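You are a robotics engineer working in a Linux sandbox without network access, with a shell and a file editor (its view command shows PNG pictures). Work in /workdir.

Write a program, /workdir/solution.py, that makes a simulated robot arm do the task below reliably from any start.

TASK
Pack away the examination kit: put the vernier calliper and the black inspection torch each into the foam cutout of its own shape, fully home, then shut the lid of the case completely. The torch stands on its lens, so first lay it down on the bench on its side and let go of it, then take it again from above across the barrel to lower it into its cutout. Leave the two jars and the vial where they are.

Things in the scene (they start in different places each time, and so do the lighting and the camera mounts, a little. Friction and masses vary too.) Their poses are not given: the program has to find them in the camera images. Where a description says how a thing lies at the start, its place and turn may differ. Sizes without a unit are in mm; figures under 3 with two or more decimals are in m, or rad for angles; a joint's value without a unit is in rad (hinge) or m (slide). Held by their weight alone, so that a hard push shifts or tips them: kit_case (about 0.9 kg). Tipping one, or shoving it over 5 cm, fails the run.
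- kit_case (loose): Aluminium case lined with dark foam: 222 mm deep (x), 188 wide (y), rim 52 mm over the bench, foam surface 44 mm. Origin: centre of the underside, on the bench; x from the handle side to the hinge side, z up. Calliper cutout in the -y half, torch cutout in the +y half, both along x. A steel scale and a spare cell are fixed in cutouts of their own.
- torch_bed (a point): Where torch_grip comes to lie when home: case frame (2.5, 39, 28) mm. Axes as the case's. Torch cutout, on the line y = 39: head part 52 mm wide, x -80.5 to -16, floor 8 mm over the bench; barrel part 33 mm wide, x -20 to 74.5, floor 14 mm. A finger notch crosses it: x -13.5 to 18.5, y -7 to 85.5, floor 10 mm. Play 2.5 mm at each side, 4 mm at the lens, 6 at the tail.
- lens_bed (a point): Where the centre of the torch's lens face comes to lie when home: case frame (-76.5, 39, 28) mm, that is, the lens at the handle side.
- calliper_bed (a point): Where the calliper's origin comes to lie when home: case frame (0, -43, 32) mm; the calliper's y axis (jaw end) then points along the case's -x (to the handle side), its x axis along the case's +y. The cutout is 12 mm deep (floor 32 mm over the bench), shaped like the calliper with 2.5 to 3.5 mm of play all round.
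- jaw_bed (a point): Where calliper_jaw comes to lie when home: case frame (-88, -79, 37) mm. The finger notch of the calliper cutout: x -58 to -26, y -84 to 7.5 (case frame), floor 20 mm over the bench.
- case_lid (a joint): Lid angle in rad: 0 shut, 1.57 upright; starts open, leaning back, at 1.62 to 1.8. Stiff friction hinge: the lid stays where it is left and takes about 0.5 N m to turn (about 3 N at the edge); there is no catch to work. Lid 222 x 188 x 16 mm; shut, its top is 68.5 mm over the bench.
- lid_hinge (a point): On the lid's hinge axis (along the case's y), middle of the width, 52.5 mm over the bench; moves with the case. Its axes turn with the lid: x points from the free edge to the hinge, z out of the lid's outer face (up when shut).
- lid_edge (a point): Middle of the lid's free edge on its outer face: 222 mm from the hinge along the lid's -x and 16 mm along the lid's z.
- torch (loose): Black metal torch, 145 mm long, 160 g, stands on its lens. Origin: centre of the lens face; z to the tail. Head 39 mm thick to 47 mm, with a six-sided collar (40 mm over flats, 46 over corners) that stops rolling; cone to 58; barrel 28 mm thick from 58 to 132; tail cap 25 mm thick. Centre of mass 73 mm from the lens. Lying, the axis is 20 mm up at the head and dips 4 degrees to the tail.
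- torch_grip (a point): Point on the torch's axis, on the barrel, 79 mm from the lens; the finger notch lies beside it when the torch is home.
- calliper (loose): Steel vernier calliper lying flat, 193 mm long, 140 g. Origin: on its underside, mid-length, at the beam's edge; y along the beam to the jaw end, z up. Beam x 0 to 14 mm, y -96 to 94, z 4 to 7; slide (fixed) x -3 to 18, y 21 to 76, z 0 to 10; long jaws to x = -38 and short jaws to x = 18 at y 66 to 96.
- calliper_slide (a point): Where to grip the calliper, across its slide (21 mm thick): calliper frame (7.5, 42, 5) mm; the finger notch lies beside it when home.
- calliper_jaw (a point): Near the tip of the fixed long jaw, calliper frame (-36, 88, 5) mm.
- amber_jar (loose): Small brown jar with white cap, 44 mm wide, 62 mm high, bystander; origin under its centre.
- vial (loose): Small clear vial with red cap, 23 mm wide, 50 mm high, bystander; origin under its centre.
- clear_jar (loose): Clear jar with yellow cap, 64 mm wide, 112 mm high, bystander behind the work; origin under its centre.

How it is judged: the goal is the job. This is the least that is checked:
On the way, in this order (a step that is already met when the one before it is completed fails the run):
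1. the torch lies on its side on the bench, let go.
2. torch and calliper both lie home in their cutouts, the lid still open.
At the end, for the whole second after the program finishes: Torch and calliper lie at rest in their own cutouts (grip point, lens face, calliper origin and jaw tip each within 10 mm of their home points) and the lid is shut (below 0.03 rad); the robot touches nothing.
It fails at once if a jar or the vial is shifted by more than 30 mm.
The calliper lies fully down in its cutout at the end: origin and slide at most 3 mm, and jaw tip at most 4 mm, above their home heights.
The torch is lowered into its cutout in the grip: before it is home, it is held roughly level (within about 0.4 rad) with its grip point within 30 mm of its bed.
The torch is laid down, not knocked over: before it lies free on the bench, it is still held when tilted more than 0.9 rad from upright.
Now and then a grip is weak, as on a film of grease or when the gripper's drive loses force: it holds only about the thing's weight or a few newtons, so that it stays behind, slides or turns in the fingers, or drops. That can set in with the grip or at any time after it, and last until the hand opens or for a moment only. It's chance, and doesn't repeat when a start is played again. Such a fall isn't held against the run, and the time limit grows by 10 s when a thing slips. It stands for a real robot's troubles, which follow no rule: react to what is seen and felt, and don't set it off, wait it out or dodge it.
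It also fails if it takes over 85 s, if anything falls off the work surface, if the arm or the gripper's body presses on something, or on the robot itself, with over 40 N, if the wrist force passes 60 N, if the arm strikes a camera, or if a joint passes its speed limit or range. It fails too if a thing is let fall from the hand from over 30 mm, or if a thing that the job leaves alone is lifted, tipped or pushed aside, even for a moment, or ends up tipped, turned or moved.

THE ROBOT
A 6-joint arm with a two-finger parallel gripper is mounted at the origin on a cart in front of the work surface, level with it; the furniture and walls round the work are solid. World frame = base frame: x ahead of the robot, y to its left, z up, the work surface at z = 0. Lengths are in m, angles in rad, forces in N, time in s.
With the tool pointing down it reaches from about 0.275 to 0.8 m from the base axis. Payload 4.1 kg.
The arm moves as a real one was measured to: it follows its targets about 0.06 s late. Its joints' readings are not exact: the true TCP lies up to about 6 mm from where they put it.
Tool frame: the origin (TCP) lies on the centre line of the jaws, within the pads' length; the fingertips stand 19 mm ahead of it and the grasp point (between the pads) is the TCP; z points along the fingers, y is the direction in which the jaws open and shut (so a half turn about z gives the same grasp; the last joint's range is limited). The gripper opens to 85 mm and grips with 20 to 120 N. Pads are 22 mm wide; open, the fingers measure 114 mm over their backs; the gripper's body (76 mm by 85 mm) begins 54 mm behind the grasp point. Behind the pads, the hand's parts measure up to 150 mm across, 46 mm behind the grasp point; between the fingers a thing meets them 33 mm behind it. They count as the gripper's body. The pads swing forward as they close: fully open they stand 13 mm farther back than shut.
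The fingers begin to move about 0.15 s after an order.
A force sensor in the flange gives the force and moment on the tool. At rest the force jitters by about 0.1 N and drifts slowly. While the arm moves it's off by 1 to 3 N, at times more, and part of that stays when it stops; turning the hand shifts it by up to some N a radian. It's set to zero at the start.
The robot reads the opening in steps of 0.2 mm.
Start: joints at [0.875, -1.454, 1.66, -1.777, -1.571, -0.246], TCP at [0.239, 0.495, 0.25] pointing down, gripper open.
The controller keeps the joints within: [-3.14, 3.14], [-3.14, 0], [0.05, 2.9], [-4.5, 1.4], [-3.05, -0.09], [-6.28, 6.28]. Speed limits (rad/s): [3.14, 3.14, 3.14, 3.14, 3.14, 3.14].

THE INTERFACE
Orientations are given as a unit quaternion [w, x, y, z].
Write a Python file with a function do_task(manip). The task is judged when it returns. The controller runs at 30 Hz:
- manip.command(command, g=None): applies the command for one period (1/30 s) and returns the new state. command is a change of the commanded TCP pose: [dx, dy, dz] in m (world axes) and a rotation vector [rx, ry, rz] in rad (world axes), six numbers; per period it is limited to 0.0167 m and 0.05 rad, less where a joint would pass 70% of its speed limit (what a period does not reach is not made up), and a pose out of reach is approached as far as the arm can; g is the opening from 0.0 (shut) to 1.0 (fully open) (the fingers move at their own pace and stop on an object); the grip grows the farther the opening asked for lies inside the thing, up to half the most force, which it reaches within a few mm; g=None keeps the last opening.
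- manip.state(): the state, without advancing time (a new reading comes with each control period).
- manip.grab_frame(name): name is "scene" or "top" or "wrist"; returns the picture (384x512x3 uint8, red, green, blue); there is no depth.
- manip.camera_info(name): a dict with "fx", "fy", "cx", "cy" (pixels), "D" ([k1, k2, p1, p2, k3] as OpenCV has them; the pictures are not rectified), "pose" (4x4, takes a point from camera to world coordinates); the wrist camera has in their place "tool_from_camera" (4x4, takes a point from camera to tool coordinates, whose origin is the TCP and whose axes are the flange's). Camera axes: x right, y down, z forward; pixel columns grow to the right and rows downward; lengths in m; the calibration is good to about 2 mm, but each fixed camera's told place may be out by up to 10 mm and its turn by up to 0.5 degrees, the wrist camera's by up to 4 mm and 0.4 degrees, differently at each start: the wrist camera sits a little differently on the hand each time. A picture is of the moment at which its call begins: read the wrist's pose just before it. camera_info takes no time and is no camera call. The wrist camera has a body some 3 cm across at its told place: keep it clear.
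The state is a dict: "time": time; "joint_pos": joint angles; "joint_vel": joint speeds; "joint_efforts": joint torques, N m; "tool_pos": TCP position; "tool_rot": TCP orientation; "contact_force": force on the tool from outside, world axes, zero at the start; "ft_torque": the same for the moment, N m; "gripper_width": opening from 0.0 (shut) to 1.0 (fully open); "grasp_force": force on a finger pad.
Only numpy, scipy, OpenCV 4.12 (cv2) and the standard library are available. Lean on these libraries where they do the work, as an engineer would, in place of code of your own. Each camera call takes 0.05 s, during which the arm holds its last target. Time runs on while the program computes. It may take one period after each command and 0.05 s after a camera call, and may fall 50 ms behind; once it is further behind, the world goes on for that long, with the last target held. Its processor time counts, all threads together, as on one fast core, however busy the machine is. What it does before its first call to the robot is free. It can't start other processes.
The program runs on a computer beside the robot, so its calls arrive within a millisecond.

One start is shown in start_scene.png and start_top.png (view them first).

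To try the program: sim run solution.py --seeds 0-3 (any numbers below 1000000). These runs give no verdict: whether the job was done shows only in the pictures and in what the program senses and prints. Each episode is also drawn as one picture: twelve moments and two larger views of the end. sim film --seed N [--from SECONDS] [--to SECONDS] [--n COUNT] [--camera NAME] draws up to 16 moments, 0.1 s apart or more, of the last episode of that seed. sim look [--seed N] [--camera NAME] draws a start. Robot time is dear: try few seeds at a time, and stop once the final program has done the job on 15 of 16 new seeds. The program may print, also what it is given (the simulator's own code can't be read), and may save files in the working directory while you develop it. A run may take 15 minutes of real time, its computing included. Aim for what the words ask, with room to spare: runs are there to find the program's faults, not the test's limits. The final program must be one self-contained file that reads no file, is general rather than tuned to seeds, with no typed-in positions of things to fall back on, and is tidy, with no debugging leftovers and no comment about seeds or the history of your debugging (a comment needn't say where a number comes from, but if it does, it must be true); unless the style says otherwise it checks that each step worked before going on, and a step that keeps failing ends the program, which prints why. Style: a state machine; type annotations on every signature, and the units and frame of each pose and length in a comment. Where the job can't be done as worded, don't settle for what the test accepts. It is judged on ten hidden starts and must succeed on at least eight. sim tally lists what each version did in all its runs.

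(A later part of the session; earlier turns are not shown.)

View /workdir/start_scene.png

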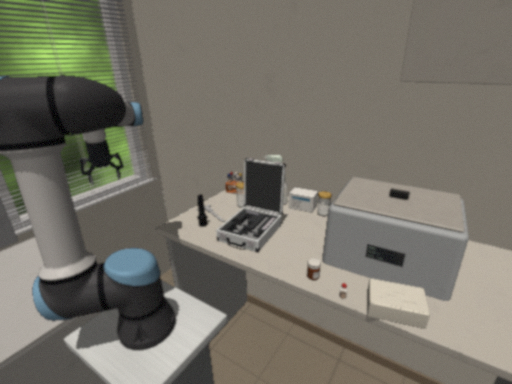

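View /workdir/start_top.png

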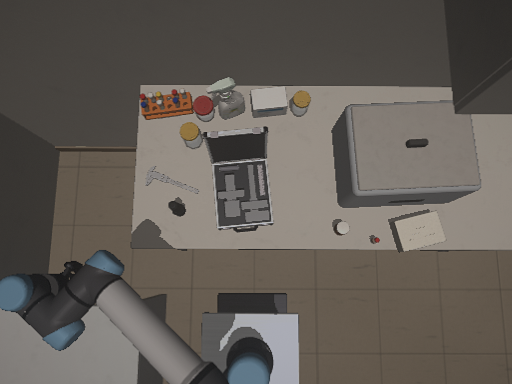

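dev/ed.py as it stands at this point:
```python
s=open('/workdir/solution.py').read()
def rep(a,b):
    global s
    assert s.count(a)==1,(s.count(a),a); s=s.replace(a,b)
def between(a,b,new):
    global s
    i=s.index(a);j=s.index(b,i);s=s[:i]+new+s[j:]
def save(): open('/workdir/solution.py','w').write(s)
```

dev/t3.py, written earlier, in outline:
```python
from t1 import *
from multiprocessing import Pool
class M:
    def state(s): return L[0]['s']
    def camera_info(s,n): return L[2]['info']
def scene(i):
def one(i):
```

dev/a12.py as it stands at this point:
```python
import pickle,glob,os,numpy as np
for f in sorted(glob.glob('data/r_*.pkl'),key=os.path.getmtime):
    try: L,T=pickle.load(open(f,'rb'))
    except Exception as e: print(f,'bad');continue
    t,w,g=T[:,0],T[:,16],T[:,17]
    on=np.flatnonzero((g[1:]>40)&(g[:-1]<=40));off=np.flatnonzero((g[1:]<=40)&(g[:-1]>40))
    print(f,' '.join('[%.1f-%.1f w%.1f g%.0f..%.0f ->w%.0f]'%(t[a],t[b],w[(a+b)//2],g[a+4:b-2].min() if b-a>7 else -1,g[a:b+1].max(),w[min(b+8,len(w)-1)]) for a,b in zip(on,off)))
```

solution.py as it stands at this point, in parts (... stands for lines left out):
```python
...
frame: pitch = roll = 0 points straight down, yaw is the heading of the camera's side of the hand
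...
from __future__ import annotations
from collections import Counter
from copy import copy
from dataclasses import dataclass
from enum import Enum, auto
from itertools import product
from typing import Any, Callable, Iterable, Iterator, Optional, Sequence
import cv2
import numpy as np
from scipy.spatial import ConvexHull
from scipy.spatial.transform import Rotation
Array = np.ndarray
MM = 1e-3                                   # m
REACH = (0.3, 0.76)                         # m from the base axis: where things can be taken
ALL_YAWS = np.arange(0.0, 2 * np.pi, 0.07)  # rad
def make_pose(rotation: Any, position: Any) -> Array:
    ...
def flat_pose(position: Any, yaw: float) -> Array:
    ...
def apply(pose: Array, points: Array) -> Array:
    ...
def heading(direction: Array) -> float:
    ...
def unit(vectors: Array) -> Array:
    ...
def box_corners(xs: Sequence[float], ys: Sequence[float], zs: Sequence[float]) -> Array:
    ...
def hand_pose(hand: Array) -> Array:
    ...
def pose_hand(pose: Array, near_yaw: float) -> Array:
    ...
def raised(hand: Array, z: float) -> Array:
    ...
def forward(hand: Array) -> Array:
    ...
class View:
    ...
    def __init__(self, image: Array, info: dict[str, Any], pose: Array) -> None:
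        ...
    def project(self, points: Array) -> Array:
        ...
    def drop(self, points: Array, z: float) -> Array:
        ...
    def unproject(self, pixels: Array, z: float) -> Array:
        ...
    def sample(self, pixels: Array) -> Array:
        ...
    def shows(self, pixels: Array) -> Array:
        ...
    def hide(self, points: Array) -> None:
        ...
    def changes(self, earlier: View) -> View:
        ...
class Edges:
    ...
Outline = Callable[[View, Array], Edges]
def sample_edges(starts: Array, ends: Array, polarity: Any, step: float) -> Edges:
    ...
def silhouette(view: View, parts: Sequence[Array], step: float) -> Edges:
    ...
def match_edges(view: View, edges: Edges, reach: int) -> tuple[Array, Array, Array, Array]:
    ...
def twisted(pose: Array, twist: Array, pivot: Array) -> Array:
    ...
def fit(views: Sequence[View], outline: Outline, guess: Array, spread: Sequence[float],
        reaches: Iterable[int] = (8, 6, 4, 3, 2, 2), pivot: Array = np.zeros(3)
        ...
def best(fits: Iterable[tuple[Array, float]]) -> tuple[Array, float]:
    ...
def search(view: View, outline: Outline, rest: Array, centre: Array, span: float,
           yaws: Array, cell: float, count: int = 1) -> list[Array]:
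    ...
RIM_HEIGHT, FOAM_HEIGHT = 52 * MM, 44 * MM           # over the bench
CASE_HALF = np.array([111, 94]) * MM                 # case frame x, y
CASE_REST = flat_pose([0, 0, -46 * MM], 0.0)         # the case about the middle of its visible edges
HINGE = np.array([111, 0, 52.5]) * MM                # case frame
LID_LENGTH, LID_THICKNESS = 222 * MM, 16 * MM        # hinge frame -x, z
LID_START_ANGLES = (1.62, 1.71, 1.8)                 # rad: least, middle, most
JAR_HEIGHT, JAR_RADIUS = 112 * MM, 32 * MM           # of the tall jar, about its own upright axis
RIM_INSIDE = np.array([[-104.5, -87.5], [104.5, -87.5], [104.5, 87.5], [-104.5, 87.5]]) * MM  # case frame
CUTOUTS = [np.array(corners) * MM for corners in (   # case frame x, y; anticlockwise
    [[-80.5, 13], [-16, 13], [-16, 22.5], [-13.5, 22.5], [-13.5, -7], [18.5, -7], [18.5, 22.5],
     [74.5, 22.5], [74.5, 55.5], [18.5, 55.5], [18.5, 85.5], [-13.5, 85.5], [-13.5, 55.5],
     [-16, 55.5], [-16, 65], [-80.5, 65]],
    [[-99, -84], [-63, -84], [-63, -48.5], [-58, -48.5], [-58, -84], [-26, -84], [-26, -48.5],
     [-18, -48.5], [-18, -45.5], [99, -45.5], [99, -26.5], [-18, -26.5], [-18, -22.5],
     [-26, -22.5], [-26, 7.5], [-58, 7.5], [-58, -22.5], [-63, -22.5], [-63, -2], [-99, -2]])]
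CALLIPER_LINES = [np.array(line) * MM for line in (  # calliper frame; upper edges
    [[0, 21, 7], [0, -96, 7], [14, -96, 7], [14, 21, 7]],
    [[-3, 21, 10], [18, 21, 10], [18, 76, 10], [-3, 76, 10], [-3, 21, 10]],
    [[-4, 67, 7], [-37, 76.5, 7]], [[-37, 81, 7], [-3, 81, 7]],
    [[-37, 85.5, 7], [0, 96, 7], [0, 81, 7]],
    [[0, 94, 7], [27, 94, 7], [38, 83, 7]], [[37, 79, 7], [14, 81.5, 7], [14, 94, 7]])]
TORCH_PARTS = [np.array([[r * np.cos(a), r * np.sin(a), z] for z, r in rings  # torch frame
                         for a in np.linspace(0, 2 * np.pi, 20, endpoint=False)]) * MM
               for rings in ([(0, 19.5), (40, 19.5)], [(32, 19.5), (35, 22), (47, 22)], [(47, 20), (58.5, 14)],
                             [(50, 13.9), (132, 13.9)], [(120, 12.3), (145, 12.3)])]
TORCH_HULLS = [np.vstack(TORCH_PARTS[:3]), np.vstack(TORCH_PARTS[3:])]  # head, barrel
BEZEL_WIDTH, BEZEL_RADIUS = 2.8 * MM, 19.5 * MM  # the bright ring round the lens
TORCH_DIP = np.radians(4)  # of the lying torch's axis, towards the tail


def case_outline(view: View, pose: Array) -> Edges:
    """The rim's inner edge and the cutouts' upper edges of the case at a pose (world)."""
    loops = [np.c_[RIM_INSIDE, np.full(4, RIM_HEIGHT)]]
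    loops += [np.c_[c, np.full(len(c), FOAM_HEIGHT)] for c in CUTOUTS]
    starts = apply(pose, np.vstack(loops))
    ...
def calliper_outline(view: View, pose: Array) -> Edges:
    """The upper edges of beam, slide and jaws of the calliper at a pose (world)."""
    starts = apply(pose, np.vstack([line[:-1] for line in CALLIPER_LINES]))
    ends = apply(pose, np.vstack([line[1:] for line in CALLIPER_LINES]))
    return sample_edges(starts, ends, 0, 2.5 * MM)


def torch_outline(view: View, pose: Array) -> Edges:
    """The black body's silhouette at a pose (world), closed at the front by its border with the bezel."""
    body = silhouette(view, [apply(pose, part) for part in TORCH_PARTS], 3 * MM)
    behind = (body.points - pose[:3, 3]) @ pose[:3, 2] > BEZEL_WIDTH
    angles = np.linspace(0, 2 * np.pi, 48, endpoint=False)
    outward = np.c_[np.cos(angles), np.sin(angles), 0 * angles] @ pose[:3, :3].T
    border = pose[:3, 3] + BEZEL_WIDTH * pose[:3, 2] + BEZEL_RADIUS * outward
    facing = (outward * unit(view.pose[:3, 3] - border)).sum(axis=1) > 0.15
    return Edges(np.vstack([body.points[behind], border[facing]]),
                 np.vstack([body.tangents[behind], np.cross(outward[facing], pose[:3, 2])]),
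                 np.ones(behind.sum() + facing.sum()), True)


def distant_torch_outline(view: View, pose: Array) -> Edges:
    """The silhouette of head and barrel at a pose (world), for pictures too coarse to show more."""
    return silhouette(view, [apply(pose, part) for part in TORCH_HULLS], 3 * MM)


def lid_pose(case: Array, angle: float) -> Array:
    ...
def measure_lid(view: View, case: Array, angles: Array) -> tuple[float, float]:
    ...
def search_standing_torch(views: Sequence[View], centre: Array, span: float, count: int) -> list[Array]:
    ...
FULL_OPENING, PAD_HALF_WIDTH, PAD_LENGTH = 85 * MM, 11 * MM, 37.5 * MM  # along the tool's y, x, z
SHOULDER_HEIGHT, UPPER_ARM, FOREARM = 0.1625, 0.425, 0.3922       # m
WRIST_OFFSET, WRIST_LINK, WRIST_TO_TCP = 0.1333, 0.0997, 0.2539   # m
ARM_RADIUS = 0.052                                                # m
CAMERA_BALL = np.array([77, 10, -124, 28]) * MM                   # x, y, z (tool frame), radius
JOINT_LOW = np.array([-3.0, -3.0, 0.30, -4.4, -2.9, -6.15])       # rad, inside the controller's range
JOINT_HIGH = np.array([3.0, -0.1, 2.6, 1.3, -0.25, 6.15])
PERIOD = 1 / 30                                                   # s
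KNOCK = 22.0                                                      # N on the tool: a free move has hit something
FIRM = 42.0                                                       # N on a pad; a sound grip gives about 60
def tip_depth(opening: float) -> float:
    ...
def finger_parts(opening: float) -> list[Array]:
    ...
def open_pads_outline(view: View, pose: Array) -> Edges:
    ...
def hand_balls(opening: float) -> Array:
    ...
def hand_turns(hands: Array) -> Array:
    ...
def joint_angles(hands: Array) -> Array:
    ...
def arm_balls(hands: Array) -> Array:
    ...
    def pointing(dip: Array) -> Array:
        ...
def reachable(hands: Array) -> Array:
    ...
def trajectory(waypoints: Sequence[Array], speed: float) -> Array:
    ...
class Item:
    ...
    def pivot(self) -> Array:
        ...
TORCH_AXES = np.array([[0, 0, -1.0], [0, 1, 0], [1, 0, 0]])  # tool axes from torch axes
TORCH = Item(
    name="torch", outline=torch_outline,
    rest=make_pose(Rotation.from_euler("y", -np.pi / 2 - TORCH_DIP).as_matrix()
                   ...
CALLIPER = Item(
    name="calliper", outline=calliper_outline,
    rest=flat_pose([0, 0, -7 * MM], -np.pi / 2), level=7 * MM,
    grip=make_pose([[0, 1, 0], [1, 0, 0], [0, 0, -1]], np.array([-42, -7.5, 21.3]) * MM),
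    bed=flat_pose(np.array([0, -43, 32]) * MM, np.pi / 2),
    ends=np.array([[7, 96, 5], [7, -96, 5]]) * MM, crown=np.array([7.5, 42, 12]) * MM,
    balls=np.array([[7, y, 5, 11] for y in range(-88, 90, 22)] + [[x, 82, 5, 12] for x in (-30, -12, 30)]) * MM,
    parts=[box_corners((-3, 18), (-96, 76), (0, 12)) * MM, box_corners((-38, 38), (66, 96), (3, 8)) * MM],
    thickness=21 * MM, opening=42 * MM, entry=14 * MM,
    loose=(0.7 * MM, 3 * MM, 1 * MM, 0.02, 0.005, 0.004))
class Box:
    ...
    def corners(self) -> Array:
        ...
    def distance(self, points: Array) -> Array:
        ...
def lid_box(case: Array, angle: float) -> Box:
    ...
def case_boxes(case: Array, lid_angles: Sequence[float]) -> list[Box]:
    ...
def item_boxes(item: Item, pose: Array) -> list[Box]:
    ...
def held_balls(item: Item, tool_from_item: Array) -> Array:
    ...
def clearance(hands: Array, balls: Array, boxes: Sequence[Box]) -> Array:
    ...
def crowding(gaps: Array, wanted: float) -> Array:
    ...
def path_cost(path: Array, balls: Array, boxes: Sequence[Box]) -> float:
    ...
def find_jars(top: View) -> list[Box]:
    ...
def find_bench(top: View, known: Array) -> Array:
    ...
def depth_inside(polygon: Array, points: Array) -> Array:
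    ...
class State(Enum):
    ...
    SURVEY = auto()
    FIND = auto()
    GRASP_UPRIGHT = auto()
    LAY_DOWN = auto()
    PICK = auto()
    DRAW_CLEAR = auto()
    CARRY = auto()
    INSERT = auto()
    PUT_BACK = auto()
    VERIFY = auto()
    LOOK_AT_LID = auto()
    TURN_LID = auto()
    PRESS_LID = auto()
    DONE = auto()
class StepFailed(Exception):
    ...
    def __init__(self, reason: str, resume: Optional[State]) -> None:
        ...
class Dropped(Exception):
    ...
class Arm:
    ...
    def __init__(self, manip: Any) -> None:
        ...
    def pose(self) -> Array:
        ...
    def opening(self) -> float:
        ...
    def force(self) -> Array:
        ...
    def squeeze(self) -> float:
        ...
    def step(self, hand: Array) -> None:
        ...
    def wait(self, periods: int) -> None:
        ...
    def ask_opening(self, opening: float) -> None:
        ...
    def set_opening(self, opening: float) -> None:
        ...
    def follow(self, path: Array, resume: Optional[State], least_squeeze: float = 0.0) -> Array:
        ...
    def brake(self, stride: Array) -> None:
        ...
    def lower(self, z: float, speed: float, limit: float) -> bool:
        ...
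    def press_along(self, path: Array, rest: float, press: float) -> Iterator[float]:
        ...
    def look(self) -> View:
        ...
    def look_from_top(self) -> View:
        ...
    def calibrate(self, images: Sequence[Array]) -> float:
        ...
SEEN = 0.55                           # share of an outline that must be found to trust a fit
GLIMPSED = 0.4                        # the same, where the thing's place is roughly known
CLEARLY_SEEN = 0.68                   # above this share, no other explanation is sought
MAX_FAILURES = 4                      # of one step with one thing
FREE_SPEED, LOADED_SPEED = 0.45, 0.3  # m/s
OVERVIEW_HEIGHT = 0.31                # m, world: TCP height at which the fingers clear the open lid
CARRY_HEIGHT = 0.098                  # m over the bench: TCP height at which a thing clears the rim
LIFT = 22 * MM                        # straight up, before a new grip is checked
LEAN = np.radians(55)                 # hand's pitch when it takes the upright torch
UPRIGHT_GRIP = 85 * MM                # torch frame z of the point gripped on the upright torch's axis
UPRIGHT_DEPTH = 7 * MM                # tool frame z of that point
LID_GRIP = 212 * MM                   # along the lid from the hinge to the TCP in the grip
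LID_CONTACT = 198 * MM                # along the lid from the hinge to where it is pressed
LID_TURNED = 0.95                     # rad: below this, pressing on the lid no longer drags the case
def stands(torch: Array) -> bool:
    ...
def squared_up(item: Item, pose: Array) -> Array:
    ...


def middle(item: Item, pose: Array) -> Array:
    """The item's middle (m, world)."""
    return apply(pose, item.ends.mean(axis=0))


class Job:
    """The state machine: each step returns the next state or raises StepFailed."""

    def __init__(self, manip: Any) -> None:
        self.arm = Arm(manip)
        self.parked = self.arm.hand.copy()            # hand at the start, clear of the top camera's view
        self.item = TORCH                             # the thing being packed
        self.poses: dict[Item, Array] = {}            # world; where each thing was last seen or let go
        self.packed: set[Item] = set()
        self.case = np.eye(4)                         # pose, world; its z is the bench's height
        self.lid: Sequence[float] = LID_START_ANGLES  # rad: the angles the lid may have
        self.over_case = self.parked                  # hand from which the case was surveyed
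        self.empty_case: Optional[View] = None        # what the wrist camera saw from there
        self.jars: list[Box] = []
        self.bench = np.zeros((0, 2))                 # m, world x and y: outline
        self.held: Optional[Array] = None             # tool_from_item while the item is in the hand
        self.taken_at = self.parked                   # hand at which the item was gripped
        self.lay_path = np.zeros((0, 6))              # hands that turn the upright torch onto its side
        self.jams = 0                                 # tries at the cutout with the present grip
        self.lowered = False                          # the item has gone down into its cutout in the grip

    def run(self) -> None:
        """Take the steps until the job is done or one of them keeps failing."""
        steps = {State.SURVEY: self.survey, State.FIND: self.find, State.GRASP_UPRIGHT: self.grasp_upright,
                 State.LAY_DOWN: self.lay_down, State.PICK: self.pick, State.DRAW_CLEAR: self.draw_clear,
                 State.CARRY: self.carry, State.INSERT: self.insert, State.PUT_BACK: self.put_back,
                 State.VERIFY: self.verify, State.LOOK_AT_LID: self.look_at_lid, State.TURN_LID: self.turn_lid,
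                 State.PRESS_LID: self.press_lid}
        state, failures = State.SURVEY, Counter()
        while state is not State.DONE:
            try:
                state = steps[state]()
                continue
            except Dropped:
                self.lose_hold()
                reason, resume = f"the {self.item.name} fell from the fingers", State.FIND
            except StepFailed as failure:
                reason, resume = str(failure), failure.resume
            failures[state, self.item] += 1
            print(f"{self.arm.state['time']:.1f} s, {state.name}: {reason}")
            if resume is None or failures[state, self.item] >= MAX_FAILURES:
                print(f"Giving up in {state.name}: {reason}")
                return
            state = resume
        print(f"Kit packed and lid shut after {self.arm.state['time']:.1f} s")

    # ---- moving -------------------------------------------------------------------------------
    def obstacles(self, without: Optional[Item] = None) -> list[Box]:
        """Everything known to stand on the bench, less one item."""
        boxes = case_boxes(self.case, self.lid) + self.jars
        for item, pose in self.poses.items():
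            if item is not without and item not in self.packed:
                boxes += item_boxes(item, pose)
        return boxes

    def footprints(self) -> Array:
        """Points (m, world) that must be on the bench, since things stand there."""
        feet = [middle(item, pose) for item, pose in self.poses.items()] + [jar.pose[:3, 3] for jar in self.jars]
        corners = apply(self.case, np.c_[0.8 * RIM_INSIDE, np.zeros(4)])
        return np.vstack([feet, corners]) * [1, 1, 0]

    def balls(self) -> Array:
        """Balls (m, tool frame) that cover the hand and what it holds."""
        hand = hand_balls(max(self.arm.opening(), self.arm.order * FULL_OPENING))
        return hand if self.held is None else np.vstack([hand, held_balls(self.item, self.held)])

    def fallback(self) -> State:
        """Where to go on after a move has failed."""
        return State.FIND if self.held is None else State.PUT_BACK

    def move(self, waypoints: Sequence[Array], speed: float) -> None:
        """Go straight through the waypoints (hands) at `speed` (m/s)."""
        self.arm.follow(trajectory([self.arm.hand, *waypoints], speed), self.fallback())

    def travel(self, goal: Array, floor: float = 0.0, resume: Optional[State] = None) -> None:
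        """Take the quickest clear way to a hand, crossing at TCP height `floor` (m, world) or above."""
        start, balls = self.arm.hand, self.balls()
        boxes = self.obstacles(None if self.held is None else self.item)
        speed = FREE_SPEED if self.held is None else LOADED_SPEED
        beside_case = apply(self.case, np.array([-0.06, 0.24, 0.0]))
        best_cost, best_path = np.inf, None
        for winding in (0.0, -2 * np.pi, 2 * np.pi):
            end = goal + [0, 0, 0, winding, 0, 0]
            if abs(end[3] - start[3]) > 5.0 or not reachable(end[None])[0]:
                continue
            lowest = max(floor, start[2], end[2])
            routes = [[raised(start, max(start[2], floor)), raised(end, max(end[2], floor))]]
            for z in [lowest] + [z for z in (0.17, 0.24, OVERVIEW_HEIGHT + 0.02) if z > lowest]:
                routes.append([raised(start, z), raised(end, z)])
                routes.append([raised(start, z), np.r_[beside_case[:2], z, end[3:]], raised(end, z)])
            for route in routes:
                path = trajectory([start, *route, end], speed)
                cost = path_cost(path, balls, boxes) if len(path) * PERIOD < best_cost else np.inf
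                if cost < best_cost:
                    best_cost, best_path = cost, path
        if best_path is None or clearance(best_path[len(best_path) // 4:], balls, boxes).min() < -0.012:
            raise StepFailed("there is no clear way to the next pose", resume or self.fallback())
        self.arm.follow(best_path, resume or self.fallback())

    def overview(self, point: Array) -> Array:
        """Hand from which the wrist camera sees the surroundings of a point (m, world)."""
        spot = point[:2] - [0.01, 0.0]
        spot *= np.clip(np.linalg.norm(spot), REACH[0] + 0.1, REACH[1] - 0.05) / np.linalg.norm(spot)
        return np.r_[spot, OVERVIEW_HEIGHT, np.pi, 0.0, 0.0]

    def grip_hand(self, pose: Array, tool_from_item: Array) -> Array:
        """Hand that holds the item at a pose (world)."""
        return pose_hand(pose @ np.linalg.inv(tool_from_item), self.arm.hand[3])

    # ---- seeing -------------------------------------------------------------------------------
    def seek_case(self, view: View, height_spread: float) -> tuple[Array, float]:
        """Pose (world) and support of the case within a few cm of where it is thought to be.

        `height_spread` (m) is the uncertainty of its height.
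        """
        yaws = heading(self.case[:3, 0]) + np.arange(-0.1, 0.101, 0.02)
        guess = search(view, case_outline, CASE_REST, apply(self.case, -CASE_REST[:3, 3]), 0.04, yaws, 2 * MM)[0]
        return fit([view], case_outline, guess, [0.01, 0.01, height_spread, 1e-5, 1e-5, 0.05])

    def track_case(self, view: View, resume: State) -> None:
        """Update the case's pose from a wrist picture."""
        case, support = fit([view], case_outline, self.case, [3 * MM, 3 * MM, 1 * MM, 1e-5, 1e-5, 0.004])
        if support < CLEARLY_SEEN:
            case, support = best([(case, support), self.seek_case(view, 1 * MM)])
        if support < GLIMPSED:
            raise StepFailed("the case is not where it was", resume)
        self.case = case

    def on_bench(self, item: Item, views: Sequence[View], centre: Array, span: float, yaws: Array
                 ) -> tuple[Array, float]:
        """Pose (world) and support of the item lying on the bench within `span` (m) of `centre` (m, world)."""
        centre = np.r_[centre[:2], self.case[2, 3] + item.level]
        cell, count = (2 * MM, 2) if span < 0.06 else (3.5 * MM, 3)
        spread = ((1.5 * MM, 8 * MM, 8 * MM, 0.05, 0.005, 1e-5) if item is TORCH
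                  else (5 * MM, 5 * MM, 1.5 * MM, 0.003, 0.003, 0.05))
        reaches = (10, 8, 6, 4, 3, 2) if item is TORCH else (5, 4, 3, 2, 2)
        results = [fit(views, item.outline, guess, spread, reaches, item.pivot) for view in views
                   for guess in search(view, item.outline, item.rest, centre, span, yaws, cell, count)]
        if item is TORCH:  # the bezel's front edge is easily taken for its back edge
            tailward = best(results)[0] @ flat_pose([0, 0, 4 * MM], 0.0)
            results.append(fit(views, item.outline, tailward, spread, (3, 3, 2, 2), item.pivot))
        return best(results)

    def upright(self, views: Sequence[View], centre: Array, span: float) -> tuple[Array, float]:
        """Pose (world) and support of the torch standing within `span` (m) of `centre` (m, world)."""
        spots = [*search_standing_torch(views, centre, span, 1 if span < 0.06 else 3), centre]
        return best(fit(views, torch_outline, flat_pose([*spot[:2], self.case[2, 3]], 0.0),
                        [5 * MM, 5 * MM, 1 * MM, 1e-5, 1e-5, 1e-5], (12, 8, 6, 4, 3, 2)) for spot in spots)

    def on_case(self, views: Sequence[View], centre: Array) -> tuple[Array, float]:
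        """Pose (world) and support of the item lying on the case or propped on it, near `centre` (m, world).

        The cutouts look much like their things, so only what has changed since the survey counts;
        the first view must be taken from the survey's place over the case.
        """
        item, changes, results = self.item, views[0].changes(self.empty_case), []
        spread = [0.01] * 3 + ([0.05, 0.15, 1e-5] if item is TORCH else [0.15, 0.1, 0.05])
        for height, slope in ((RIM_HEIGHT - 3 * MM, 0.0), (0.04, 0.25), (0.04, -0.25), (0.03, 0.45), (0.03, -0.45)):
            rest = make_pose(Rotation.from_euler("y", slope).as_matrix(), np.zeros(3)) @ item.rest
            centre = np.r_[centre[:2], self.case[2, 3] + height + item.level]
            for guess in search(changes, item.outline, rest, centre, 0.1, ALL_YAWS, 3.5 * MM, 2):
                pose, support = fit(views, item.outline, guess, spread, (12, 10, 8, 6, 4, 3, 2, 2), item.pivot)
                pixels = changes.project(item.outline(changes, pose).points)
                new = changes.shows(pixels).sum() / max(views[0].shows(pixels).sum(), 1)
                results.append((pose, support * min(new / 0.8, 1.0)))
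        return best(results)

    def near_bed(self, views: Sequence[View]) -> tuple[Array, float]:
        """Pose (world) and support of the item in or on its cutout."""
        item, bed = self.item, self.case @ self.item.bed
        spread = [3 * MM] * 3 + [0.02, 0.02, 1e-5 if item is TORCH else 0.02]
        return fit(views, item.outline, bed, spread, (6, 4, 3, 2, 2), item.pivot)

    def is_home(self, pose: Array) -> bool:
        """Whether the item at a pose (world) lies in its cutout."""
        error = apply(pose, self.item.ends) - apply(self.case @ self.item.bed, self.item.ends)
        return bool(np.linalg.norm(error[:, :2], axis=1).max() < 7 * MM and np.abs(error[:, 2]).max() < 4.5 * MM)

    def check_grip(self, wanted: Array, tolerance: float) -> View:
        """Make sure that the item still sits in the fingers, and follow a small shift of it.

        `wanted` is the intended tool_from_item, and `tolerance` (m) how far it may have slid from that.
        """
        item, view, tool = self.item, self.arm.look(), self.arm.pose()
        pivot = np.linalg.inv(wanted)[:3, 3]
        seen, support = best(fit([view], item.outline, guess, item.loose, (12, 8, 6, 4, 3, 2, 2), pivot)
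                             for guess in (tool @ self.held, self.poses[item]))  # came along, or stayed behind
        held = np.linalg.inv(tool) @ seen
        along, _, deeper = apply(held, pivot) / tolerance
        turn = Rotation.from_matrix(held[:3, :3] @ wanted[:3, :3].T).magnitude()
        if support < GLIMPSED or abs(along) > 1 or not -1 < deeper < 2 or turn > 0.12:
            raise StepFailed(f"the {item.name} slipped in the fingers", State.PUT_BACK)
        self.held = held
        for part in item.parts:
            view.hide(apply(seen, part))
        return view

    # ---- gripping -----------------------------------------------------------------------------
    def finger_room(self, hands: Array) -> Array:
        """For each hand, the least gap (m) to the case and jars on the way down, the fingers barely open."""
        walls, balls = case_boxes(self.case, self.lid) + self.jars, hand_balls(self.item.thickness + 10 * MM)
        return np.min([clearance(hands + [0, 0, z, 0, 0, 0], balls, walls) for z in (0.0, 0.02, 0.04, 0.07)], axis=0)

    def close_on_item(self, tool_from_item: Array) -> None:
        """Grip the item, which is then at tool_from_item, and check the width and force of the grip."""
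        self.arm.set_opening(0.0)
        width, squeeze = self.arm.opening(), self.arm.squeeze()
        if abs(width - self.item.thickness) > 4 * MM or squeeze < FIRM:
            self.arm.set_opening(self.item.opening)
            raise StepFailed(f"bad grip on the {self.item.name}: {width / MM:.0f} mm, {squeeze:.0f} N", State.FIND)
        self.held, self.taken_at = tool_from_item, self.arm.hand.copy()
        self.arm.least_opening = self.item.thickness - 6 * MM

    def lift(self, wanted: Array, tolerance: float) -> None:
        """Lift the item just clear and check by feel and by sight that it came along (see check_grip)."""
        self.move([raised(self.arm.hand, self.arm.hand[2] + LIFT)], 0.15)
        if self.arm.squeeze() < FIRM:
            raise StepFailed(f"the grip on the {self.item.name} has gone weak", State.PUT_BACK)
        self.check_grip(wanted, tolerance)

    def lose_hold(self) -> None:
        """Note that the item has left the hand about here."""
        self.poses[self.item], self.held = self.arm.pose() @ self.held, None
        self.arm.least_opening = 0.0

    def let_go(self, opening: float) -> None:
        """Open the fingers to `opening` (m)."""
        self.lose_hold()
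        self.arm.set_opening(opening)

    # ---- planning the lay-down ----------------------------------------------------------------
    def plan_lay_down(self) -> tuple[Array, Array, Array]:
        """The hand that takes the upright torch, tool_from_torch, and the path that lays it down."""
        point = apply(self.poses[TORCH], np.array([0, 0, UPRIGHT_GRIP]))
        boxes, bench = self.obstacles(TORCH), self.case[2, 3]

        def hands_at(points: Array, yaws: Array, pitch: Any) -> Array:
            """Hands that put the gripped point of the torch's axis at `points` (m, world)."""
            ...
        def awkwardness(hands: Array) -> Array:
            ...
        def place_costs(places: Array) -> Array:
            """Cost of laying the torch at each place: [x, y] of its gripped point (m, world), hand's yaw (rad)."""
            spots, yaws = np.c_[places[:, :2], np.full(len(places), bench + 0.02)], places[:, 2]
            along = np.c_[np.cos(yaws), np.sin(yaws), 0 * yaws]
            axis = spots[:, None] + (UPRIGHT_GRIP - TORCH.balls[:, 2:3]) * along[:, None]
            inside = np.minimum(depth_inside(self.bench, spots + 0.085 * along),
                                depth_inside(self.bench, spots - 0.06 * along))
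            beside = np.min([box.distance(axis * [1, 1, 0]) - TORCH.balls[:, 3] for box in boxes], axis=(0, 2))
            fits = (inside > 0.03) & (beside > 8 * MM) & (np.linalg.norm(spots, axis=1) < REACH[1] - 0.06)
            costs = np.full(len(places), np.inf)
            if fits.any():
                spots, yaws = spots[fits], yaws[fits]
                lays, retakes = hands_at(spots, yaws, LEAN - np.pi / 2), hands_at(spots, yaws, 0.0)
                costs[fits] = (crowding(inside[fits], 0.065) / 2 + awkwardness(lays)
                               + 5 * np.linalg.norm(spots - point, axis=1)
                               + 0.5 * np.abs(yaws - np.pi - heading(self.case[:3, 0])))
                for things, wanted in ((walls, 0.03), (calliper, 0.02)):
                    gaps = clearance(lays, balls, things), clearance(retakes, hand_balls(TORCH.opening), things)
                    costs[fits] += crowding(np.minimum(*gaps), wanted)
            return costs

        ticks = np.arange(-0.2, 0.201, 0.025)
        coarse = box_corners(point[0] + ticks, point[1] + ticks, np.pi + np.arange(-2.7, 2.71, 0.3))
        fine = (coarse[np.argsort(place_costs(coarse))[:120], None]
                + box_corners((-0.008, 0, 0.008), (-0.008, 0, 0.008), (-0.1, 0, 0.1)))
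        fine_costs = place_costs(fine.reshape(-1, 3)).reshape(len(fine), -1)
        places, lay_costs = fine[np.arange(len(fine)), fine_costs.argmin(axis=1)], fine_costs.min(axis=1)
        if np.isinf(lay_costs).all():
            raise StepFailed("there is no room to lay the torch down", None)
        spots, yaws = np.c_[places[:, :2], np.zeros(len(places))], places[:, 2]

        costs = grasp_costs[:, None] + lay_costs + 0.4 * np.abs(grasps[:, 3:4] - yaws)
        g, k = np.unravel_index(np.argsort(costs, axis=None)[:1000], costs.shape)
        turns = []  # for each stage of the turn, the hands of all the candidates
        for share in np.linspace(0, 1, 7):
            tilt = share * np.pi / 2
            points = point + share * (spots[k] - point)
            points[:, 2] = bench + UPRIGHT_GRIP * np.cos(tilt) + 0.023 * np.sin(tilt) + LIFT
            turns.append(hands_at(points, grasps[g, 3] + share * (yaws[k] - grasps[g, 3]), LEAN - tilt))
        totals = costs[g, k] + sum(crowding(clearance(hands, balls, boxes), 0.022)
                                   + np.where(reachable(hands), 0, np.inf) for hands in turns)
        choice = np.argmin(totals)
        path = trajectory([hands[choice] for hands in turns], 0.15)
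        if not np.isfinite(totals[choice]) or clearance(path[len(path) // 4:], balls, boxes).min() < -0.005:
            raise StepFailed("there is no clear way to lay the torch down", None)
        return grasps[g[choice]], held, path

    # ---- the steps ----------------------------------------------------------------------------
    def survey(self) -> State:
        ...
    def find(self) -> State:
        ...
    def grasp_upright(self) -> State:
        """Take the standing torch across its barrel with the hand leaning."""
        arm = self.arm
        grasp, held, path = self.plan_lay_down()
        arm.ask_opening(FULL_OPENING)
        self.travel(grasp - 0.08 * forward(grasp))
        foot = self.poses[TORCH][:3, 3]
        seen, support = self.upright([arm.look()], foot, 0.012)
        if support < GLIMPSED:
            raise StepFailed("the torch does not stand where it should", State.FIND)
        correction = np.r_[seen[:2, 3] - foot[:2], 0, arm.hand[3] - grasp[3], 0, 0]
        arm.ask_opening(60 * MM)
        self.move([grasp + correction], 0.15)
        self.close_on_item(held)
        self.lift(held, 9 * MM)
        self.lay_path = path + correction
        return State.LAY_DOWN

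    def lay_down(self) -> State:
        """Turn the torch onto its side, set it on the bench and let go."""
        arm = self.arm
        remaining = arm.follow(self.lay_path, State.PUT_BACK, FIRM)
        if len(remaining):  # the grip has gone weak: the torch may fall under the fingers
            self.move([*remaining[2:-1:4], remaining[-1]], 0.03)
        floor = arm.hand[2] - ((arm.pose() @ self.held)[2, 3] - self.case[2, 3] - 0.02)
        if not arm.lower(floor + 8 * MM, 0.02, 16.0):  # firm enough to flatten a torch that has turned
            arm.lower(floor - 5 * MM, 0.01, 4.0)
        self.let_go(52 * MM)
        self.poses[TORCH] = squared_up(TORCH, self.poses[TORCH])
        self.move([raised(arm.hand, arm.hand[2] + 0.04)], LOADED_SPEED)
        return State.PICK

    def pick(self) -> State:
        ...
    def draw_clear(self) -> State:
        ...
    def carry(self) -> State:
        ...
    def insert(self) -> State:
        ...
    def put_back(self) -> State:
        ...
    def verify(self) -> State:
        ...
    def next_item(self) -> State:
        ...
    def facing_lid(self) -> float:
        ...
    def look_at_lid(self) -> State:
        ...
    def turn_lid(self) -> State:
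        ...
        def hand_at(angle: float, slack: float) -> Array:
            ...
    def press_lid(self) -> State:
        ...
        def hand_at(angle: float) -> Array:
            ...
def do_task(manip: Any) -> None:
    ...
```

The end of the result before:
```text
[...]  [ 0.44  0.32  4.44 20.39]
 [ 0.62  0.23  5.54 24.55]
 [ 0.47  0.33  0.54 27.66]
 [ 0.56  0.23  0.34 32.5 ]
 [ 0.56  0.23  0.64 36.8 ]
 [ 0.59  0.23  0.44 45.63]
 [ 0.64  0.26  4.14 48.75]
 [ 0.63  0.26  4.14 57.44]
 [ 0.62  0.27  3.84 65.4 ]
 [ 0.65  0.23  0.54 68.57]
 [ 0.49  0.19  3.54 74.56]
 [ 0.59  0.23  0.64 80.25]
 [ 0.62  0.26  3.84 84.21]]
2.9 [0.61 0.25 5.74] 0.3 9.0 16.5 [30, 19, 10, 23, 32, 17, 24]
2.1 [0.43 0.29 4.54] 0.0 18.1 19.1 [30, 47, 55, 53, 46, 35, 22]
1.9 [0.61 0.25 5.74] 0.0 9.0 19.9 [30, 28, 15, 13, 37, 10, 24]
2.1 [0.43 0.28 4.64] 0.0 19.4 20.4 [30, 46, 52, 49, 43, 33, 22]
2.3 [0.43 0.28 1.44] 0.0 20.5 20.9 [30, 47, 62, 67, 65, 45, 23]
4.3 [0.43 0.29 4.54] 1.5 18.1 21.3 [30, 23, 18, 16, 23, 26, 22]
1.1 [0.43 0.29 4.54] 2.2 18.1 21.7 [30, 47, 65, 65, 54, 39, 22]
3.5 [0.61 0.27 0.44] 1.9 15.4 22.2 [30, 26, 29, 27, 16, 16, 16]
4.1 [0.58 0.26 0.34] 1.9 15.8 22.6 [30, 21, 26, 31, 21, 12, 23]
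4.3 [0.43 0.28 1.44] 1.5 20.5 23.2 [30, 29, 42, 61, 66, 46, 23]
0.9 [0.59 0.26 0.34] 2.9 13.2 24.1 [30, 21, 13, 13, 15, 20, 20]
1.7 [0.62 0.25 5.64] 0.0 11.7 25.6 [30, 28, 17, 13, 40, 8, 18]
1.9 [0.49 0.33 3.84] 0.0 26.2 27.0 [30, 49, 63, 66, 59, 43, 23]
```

```bash
cd /workdir && cat > dev/e.py <<'E'
from ed import *
between("        totals = costs[g, k] + sum(","        choice = np.argmin",'''        totals = costs[g, k] + sum(crowding(clearance(hands, balls, walls), 0.025)
                                   + crowding(clearance(hands, balls, calliper), 0.008)
                                   + np.where(reachable(hands), 0, np.inf) for hands in turns)
''')
rep("np.argsort(costs, axis=None)[:1000]","np.argsort(costs, axis=None)[:700]")
rep("np.linspace(0, 1, 7)","np.linspace(0, 1, 9)")
save()
E
python3 dev/e.py; OMP_NUM_THREADS=1 python3 dev/a18.py | awk '{print}' | sort -k12 -n | head -12;  grep -n "def plan_lay_down" solution.py; sed -n '/def plan_lay_down/,/# ---- the steps/p' solution.py
```

```text
38 t0.62 yaw 2.9>5.7 dur 2.6 torch-cal 9 hand-cal 22 walls 16 grasp 63 edge 130
55 t0.45 yaw 1.9>0.3 dur 1.9 torch-cal 33 hand-cal 29 walls 19 grasp 32 edge 49
53 t0.74 yaw 3.1>3.2 dur 1.7 torch-cal 40 hand-cal 22 walls 27 grasp 42 edge 75
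52 t0.64 yaw 2.9>2.9 dur 1.5 torch-cal 18 hand-cal 23 walls 28 grasp 63 edge 78
11 t0.72 yaw 2.5>2.6 dur 1.4 torch-cal 41 hand-cal 25 walls 29 grasp 64 edge 117
27 t0.65 yaw 4.9>4.4 dur 1.5 torch-cal 45 hand-cal 23 walls 29 grasp 46 edge 68
29 t0.66 yaw 4.3>4.3 dur 1.5 torch-cal 24 hand-cal 29 walls 29 grasp 59 edge 78
54 t0.68 yaw 1.9>1.3 dur 1.5 torch-cal 17 hand-cal 20 walls 29 grasp 35 edge 81
 8 t0.62 yaw 2.5>2.9 dur 1.5 torch-cal 20 hand-cal 49 walls 30 grasp 64 edge 105
17 t0.69 yaw 2.7>2.9 dur 1.5 torch-cal 27 hand-cal 27 walls 30 grasp 61 edge 101
26 t0.69 yaw 4.7>4.0 dur 1.5 torch-cal 31 hand-cal 36 walls 30 grasp 45 edge 79
40 t0.69 yaw 1.9>1.9 dur 1.4 torch-cal 26 hand-cal 25 walls 30 grasp 74 edge 77
1125:    def plan_lay_down(self) -> tuple[Array, Array, Array]:
    def plan_lay_down(self) -> tuple[Array, Array, Array]:
        """The hand that takes the upright torch, tool_from_torch, and the path that lays it down."""
        point = apply(self.poses[TORCH], np.array([0, 0, UPRIGHT_GRIP]))
        boxes, bench = self.obstacles(TORCH), self.case[2, 3]

        def hands_at(points: Array, yaws: Array, pitch: Any) -> Array:
            """Hands that put the gripped point of the torch's axis at `points` (m, world)."""
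            hands = np.c_[np.broadcast_to(points, (len(yaws), 3)), yaws, pitch + 0 * yaws, 0 * yaws]
            hands[:, :3] -= UPRIGHT_DEPTH * hand_turns(hands)[:, :, 2]
            return hands

        def awkwardness(hands: Array) -> Array:
            """Cost of a nearly folded or stretched elbow, and of a wrist out among the unsurveyed clutter."""
            cost = 6 * np.maximum(np.abs(joint_angles(hands)[:, 2] - 1.7) - 0.5, 0)
            cost += crowding(REACH[1] - arm_balls(hands)[..., 0].max(axis=1), 0.02)
            return np.where(reachable(hands), cost, np.inf)

        yaws = np.arange(0.5, 2 * np.pi - 0.5, 0.2)
        grasps = hands_at(point, yaws, LEAN)
        grasp_costs = np.zeros(len(grasps))
        for back in (0.0, 0.04, 0.08):
            hands = grasps - back * np.c_[hand_turns(grasps)[:, :, 2], np.zeros((len(grasps), 3))]
            grasp_costs += crowding(clearance(hands, hand_balls(FULL_OPENING), boxes), 0.03) + awkwardness(hands) / 3
        held = np.linalg.inv(hand_pose(grasps[0])) @ flat_pose(self.poses[TORCH][:3, 3], yaws[0] + np.pi)
        balls = np.vstack([hand_balls(TORCH.opening + 0.01), held_balls(TORCH, held)])

        walls, calliper = case_boxes(self.case, self.lid) + self.jars, item_boxes(CALLIPER, self.poses[CALLIPER])

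        def place_costs(places: Array) -> Array:
            """Cost of laying the torch at each place: [x, y] of its gripped point (m, world), hand's yaw (rad)."""
            spots, yaws = np.c_[places[:, :2], np.full(len(places), bench + 0.02)], places[:, 2]
            along = np.c_[np.cos(yaws), np.sin(yaws), 0 * yaws]
            axis = spots[:, None] + (UPRIGHT_GRIP - TORCH.balls[:, 2:3]) * along[:, None]
            inside = np.minimum(depth_inside(self.bench, spots + 0.085 * along),
                                depth_inside(self.bench, spots - 0.06 * along))
            beside = np.min([box.distance(axis * [1, 1, 0]) - TORCH.balls[:, 3] for box in boxes], axis=(0, 2))
            fits = (inside > 0.03) & (beside > 8 * MM) & (np.linalg.norm(spots, axis=1) < REACH[1] - 0.06)
            costs = np.full(len(places), np.inf)
            if fits.any():
                spots, yaws = spots[fits], yaws[fits]
                lays, retakes = hands_at(spots, yaws, LEAN - np.pi / 2), hands_at(spots, yaws, 0.0)
                costs[fits] = (crowding(inside[fits], 0.065) / 2 + awkwardness(lays)
                               + 5 * np.linalg.norm(spots - point, axis=1)
                               + 0.5 * np.abs(yaws - np.pi - heading(self.case[:3, 0])))
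                for things, wanted in ((walls, 0.03), (calliper, 0.02)):
                    gaps = clearance(lays, balls, things), clearance(retakes, hand_balls(TORCH.opening), things)
                    costs[fits] += crowding(np.minimum(*gaps), wanted)
            return costs

        ticks = np.arange(-0.2, 0.201, 0.025)
        coarse = box_corners(point[0] + ticks, point[1] + ticks, np.pi + np.arange(-2.7, 2.71, 0.3))
        fine = (coarse[np.argsort(place_costs(coarse))[:120], None]
                + box_corners((-0.008, 0, 0.008), (-0.008, 0, 0.008), (-0.1, 0, 0.1)))
        fine_costs = place_costs(fine.reshape(-1, 3)).reshape(len(fine), -1)
        places, lay_costs = fine[np.arange(len(fine)), fine_costs.argmin(axis=1)], fine_costs.min(axis=1)
        if np.isinf(lay_costs).all():
            raise StepFailed("there is no room to lay the torch down", None)
        spots, yaws = np.c_[places[:, :2], np.zeros(len(places))], places[:, 2]

        costs = grasp_costs[:, None] + lay_costs + 0.4 * np.abs(grasps[:, 3:4] - yaws)
        g, k = np.unravel_index(np.argsort(costs, axis=None)[:700], costs.shape)
        turns = []  # for each stage of the turn, the hands of all the candidates
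        for share in np.linspace(0, 1, 9):
            tilt = share * np.pi / 2
            points = point + share * (spots[k] - point)
            points[:, 2] = bench + UPRIGHT_GRIP * np.cos(tilt) + 0.023 * np.sin(tilt) + LIFT
            turns.append(hands_at(points, grasps[g, 3] + share * (yaws[k] - grasps[g, 3]), LEAN - tilt))
        totals = costs[g, k] + sum(crowding(clearance(hands, balls, walls), 0.025)
                                   + crowding(clearance(hands, balls, calliper), 0.008)
                                   + np.where(reachable(hands), 0, np.inf) for hands in turns)
        choice = np.argmin(totals)
        path = trajectory([hands[choice] for hands in turns], 0.15)
        if not np.isfinite(totals[choice]) or clearance(path[len(path) // 4:], balls, boxes).min() < -0.005:
            raise StepFailed("there is no clear way to lay the torch down", None)
        return grasps[g[choice]], held, path

    # ---- the steps ----------------------------------------------------------------------------
```

```bash
cd /workdir && cat > dev/e.py <<'E'
from ed import *
between("    # ---- planning the lay-down","    # ---- the steps","")
rep('''class Job:
''','''class LayDownPlanner:
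    """Chooses from which side to take the upright torch and where to lay it down."""

    def __init__(self, torch: Array, case: Array, walls: list[Box], calliper: list[Box], bench: Array) -> None:
        """`torch` and `case` are poses (world), and `bench` is the bench's outline (m, world x and y)."""
        self.case, self.walls, self.calliper, self.bench = case, walls, calliper, bench
        self.point = apply(torch, np.array([0, 0, UPRIGHT_GRIP]))  # m, world: the point to be gripped
        grasp = self.hands_at(self.point, np.array([np.pi]), LEAN)[0]
        self.held = np.linalg.inv(hand_pose(grasp)) @ flat_pose(torch[:3, 3], 0.0)  # tool_from_torch
        self.balls = np.vstack([hand_balls(TORCH.opening + 0.01), held_balls(TORCH, self.held)])

    @staticmethod
    def hands_at(points: Array, yaws: Array, pitch: float) -> Array:
        """Hands at the yaws and pitch (rad) that put the torch's gripped point at `points` (m, world)."""
        hands = np.c_[np.broadcast_to(points, (len(yaws), 3)), yaws, pitch + 0 * yaws, 0 * yaws]
        hands[:, :3] -= UPRIGHT_DEPTH * hand_turns(hands)[:, :, 2]
        return hands

    @staticmethod
    def awkwardness(hands: Array) -> Array:
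        """Cost of a nearly folded or stretched elbow, and of a wrist out among the unsurveyed clutter."""
        cost = 6 * np.maximum(np.abs(joint_angles(hands)[:, 2] - 1.7) - 0.5, 0)
        cost += crowding(REACH[1] - arm_balls(hands)[..., 0].max(axis=1), 0.02)
        return np.where(reachable(hands), cost, np.inf)

    def grasp_costs(self, grasps: Array) -> Array:
        """Cost of approaching each of the hands along its fingers."""
        costs = np.zeros(len(grasps))
        for back in (0.0, 0.04, 0.08):
            hands = grasps - back * np.array([forward(grasp) for grasp in grasps])
            gaps = clearance(hands, hand_balls(FULL_OPENING), self.walls + self.calliper)
            costs += crowding(gaps, 0.03) + self.awkwardness(hands) / 3
        return costs

    def place_costs(self, places: Array) -> Array:
        """Cost of laying the torch at each place: x, y of its gripped point (m, world) and the hand's yaw (rad)."""
        spots, yaws = np.c_[places[:, :2], np.zeros(len(places))], places[:, 2]
        along = np.c_[np.cos(yaws), np.sin(yaws), 0 * yaws]
        axis = spots[:, None] + (UPRIGHT_GRIP - TORCH.balls[:, 2:3]) * along[:, None]
        inside = depth_inside(self.bench, axis[:, [0, -1]]).min(axis=1) - 0.012
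        beside = np.min([box.distance(axis) - TORCH.balls[:, 3] for box in self.walls + self.calliper], axis=(0, 2))
        fits = (inside > 0.03) & (beside > 8 * MM) & (np.linalg.norm(spots, axis=1) < REACH[1] - 0.06)
        costs = np.full(len(places), np.inf)
        if fits.any():
            spots, yaws = spots[fits] + [0, 0, self.case[2, 3] + LYING_HEIGHT], yaws[fits]
            lays, retakes = self.hands_at(spots, yaws, LEAN - np.pi / 2), self.hands_at(spots, yaws, 0.0)
            costs[fits] = (crowding(inside[fits], 0.065) / 2 + self.awkwardness(lays)
                           + 5 * np.linalg.norm(spots - self.point, axis=1)
                           + 0.5 * np.abs(yaws - np.pi - heading(self.case[:3, 0])))
            for boxes, wanted in ((self.walls, 0.03), (self.calliper, 0.02)):
                gaps = clearance(lays, self.balls, boxes), clearance(retakes, hand_balls(TORCH.opening), boxes)
                costs[fits] += crowding(np.minimum(*gaps), wanted)
        return costs

    def good_places(self) -> tuple[Array, Array]:
        """The best places (see place_costs) of a coarse grid, each refined, and their costs."""
        ticks = np.arange(-0.2, 0.201, 0.025)
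        coarse = box_corners(self.point[0] + ticks, self.point[1] + ticks, np.pi + np.arange(-2.7, 2.71, 0.3))
        fine = (coarse[np.argsort(self.place_costs(coarse))[:120], None]
                + box_corners((-0.008, 0, 0.008), (-0.008, 0, 0.008), (-0.1, 0, 0.1)))
        costs = self.place_costs(fine.reshape(-1, 3)).reshape(len(fine), -1)
        return fine[np.arange(len(fine)), costs.argmin(axis=1)], costs.min(axis=1)

    def plan(self) -> tuple[Array, Array]:
        """The hand that takes the torch, and the path of hands that turns it, LIFT above the bench."""
        grasps = self.hands_at(self.point, np.arange(0.5, 2 * np.pi - 0.5, 0.2), LEAN)
        places, place_costs = self.good_places()
        costs = self.grasp_costs(grasps)[:, None] + place_costs + 0.4 * np.abs(grasps[:, 3:4] - places[:, 2])
        g, k = np.unravel_index(np.argsort(costs, axis=None)[:700], costs.shape)
        starts = np.c_[np.tile(self.point[:2], (len(g), 1)), grasps[g, 3]]
        stages, totals = [], costs[g, k]  # for each stage of the turn, the hands of all the candidates
        for share in np.linspace(0, 1, 9):
            x, y, yaws = (starts + share * (places[k] - starts)).T
            tilt = share * np.pi / 2
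            z = self.case[2, 3] + UPRIGHT_GRIP * np.cos(tilt) + COLLAR_RADIUS * np.sin(tilt) + LIFT
            hands = self.hands_at(np.c_[x, y, z + 0 * x], yaws, LEAN - tilt)
            totals += (crowding(clearance(hands, self.balls, self.walls), 0.025)
                       + crowding(clearance(hands, self.balls, self.calliper), 0.008)
                       + np.where(reachable(hands), 0, np.inf))
            stages.append(hands)
        choice = np.argmin(totals)
        if np.isinf(totals[choice]):
            raise StepFailed("there is no room to lay the torch down", None)
        path = trajectory([hands[choice] for hands in stages], 0.15)
        if clearance(path[len(path) // 4:], self.balls, self.walls + self.calliper).min() < -5 * MM:
            raise StepFailed("there is no clear way to lay the torch down", None)
        return grasps[g[choice]], path


class Job:
''')
rep('''        grasp, held, path = self.plan_lay_down()
''','''        planner = LayDownPlanner(self.poses[TORCH], self.case, self.walls(),
                                 item_boxes(CALLIPER, self.poses[CALLIPER]), self.bench)
        grasp, path = planner.plan()
''')
rep('''        self.close_on_item(held)
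        self.lift(held, 9 * MM)''','''        self.close_on_item(planner.held)
        self.lift(planner.held, 9 * MM)''')
rep('''    def obstacles(self, without''','''    def walls(self) -> list[Box]:
        """The case with its lid, and the tall jars."""
        return case_boxes(self.case, self.lid) + self.jars

    def obstacles(self, without''')
rep("        boxes = case_boxes(self.case, self.lid) + self.jars\n","        boxes = self.walls()\n")
rep("walls, balls = case_boxes(self.case, self.lid) + self.jars, hand_balls","walls, balls = self.walls(), hand_balls")
rep("- self.case[2, 3] - 0.02)","- self.case[2, 3] - LYING_HEIGHT)")
rep('''TORCH_DIP = np.radians(4)  # of the lying torch's axis, towards the tail
''','''COLLAR_RADIUS = 23 * MM    # from the torch's axis to the collar's corners
LYING_HEIGHT = 20 * MM     # of the lying torch's axis over the bench, at the head
TORCH_DIP = np.radians(4)  # of that axis, towards the tail
''')
save()
E
python3 dev/e.py; cat >> dev/t3.py <<'E'
def _pl(J):
    P=LayDownPlanner(J.poses[TORCH],J.case,J.walls(),item_boxes(CALLIPER,J.poses[CALLIPER]),J.bench);g,p=P.plan();return g,P.held,p
Job.plan_lay_down=_pl
E
OMP_NUM_THREADS=1 python3 dev/a18.py > o.txt; sort -k12 -n o.txt| head -5; sort -k8 -n o.txt | head -4; sort -k16 -n o.txt | head -3; awk 'length>120{print FNR": "length}' solution.py
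cat > dev/a20.py <<'E'
from t3 import *
import os
for f in sorted(glob.glob('data/r_*.pkl'),key=os.path.getmtime):
    try: L,T=pickle.load(open(f,'rb'))
    except: continue
    ly=[l for l in L if l['name']=='torch_outline' and 11<l['t']<21 and not stands(l['pose']) and l['s']>.7 and l['pose'][2,3]<.03 and len(l['ims'])==1]
    if not ly: continue
    l=ly[0];K=l['K'];v=View(l['ims'][0],dict(fx=K[0,0],fy=K[1,1],cx=K[0,2],cy=K[1,2],D=l['D']),l['poses'][0]);v.free=l['free'][0]
    q,s=fit([v],torch_outline,l['pose']@flat_pose([0,0,.004],0),l['spread'],(3,3,2,2),TORCH.pivot)
    print(f,round(l['s'],2),round(s,2),((np.linalg.inv(l['pose'])@q)[2,3]*1e3).round(1))
E
python3 dev/a20.py
```

```text
55 t0.49 yaw 2.1>0.3 dur 2.0 torch-cal 14 hand-cal 18 walls 9 grasp 25 edge 64
38 t0.66 yaw 2.9>5.8 dur 2.7 torch-cal 15 hand-cal 23 walls 19 grasp 63 edge 133
53 t0.65 yaw 3.3>3.3 dur 1.7 torch-cal 44 hand-cal 23 walls 27 grasp 49 edge 76
44 t0.73 yaw 2.9>3.3 dur 1.6 torch-cal 21 hand-cal 54 walls 28 grasp 57 edge 75
52 t0.66 yaw 2.9>2.9 dur 1.5 torch-cal 18 hand-cal 23 walls 28 grasp 63 edge 78
41 t0.70 yaw 2.9>4.1 dur 1.7 torch-cal 9 hand-cal 17 walls 36 grasp 64 edge 58
55 t0.49 yaw 2.1>0.3 dur 2.0 torch-cal 14 hand-cal 18 walls 9 grasp 25 edge 64
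38 t0.66 yaw 2.9>5.8 dur 2.7 torch-cal 15 hand-cal 23 walls 19 grasp 63 edge 133
54 t0.75 yaw 1.9>1.3 dur 1.5 torch-cal 17 hand-cal 21 walls 29 grasp 35 edge 80
41 t0.70 yaw 2.9>4.1 dur 1.7 torch-cal 9 hand-cal 17 walls 36 grasp 64 edge 58
55 t0.49 yaw 2.1>0.3 dur 2.0 torch-cal 14 hand-cal 18 walls 9 grasp 25 edge 64
42 t0.70 yaw 2.5>3.3 dur 1.6 torch-cal 20 hand-cal 20 walls 34 grasp 64 edge 68
data/r_23602.pkl 0.9 0.68 5.0
data/r_3515.pkl 0.96 0.69 5.1
data/r_20906.pkl 0.86 0.66 5.4
data/r_6627.pkl 0.81 0.58 5.3
data/r_17645.pkl 0.84 0.66 5.5
data/r_84151.pkl 0.76 0.77 5.2
data/r_325.pkl 0.83 0.68 5.4
data/r_1760.pkl 0.89 0.68 5.4
data/r_99278.pkl 0.84 0.69 5.4
data/r_16712.pkl 0.83 0.69 5.4
data/r_12161.pkl 0.88 0.68 5.5
data/r_11105.pkl 0.9 0.63 5.4
data/r_37437.pkl 0.76 0.86 3.5
data/r_7737.pkl 0.87 0.6 5.3
```

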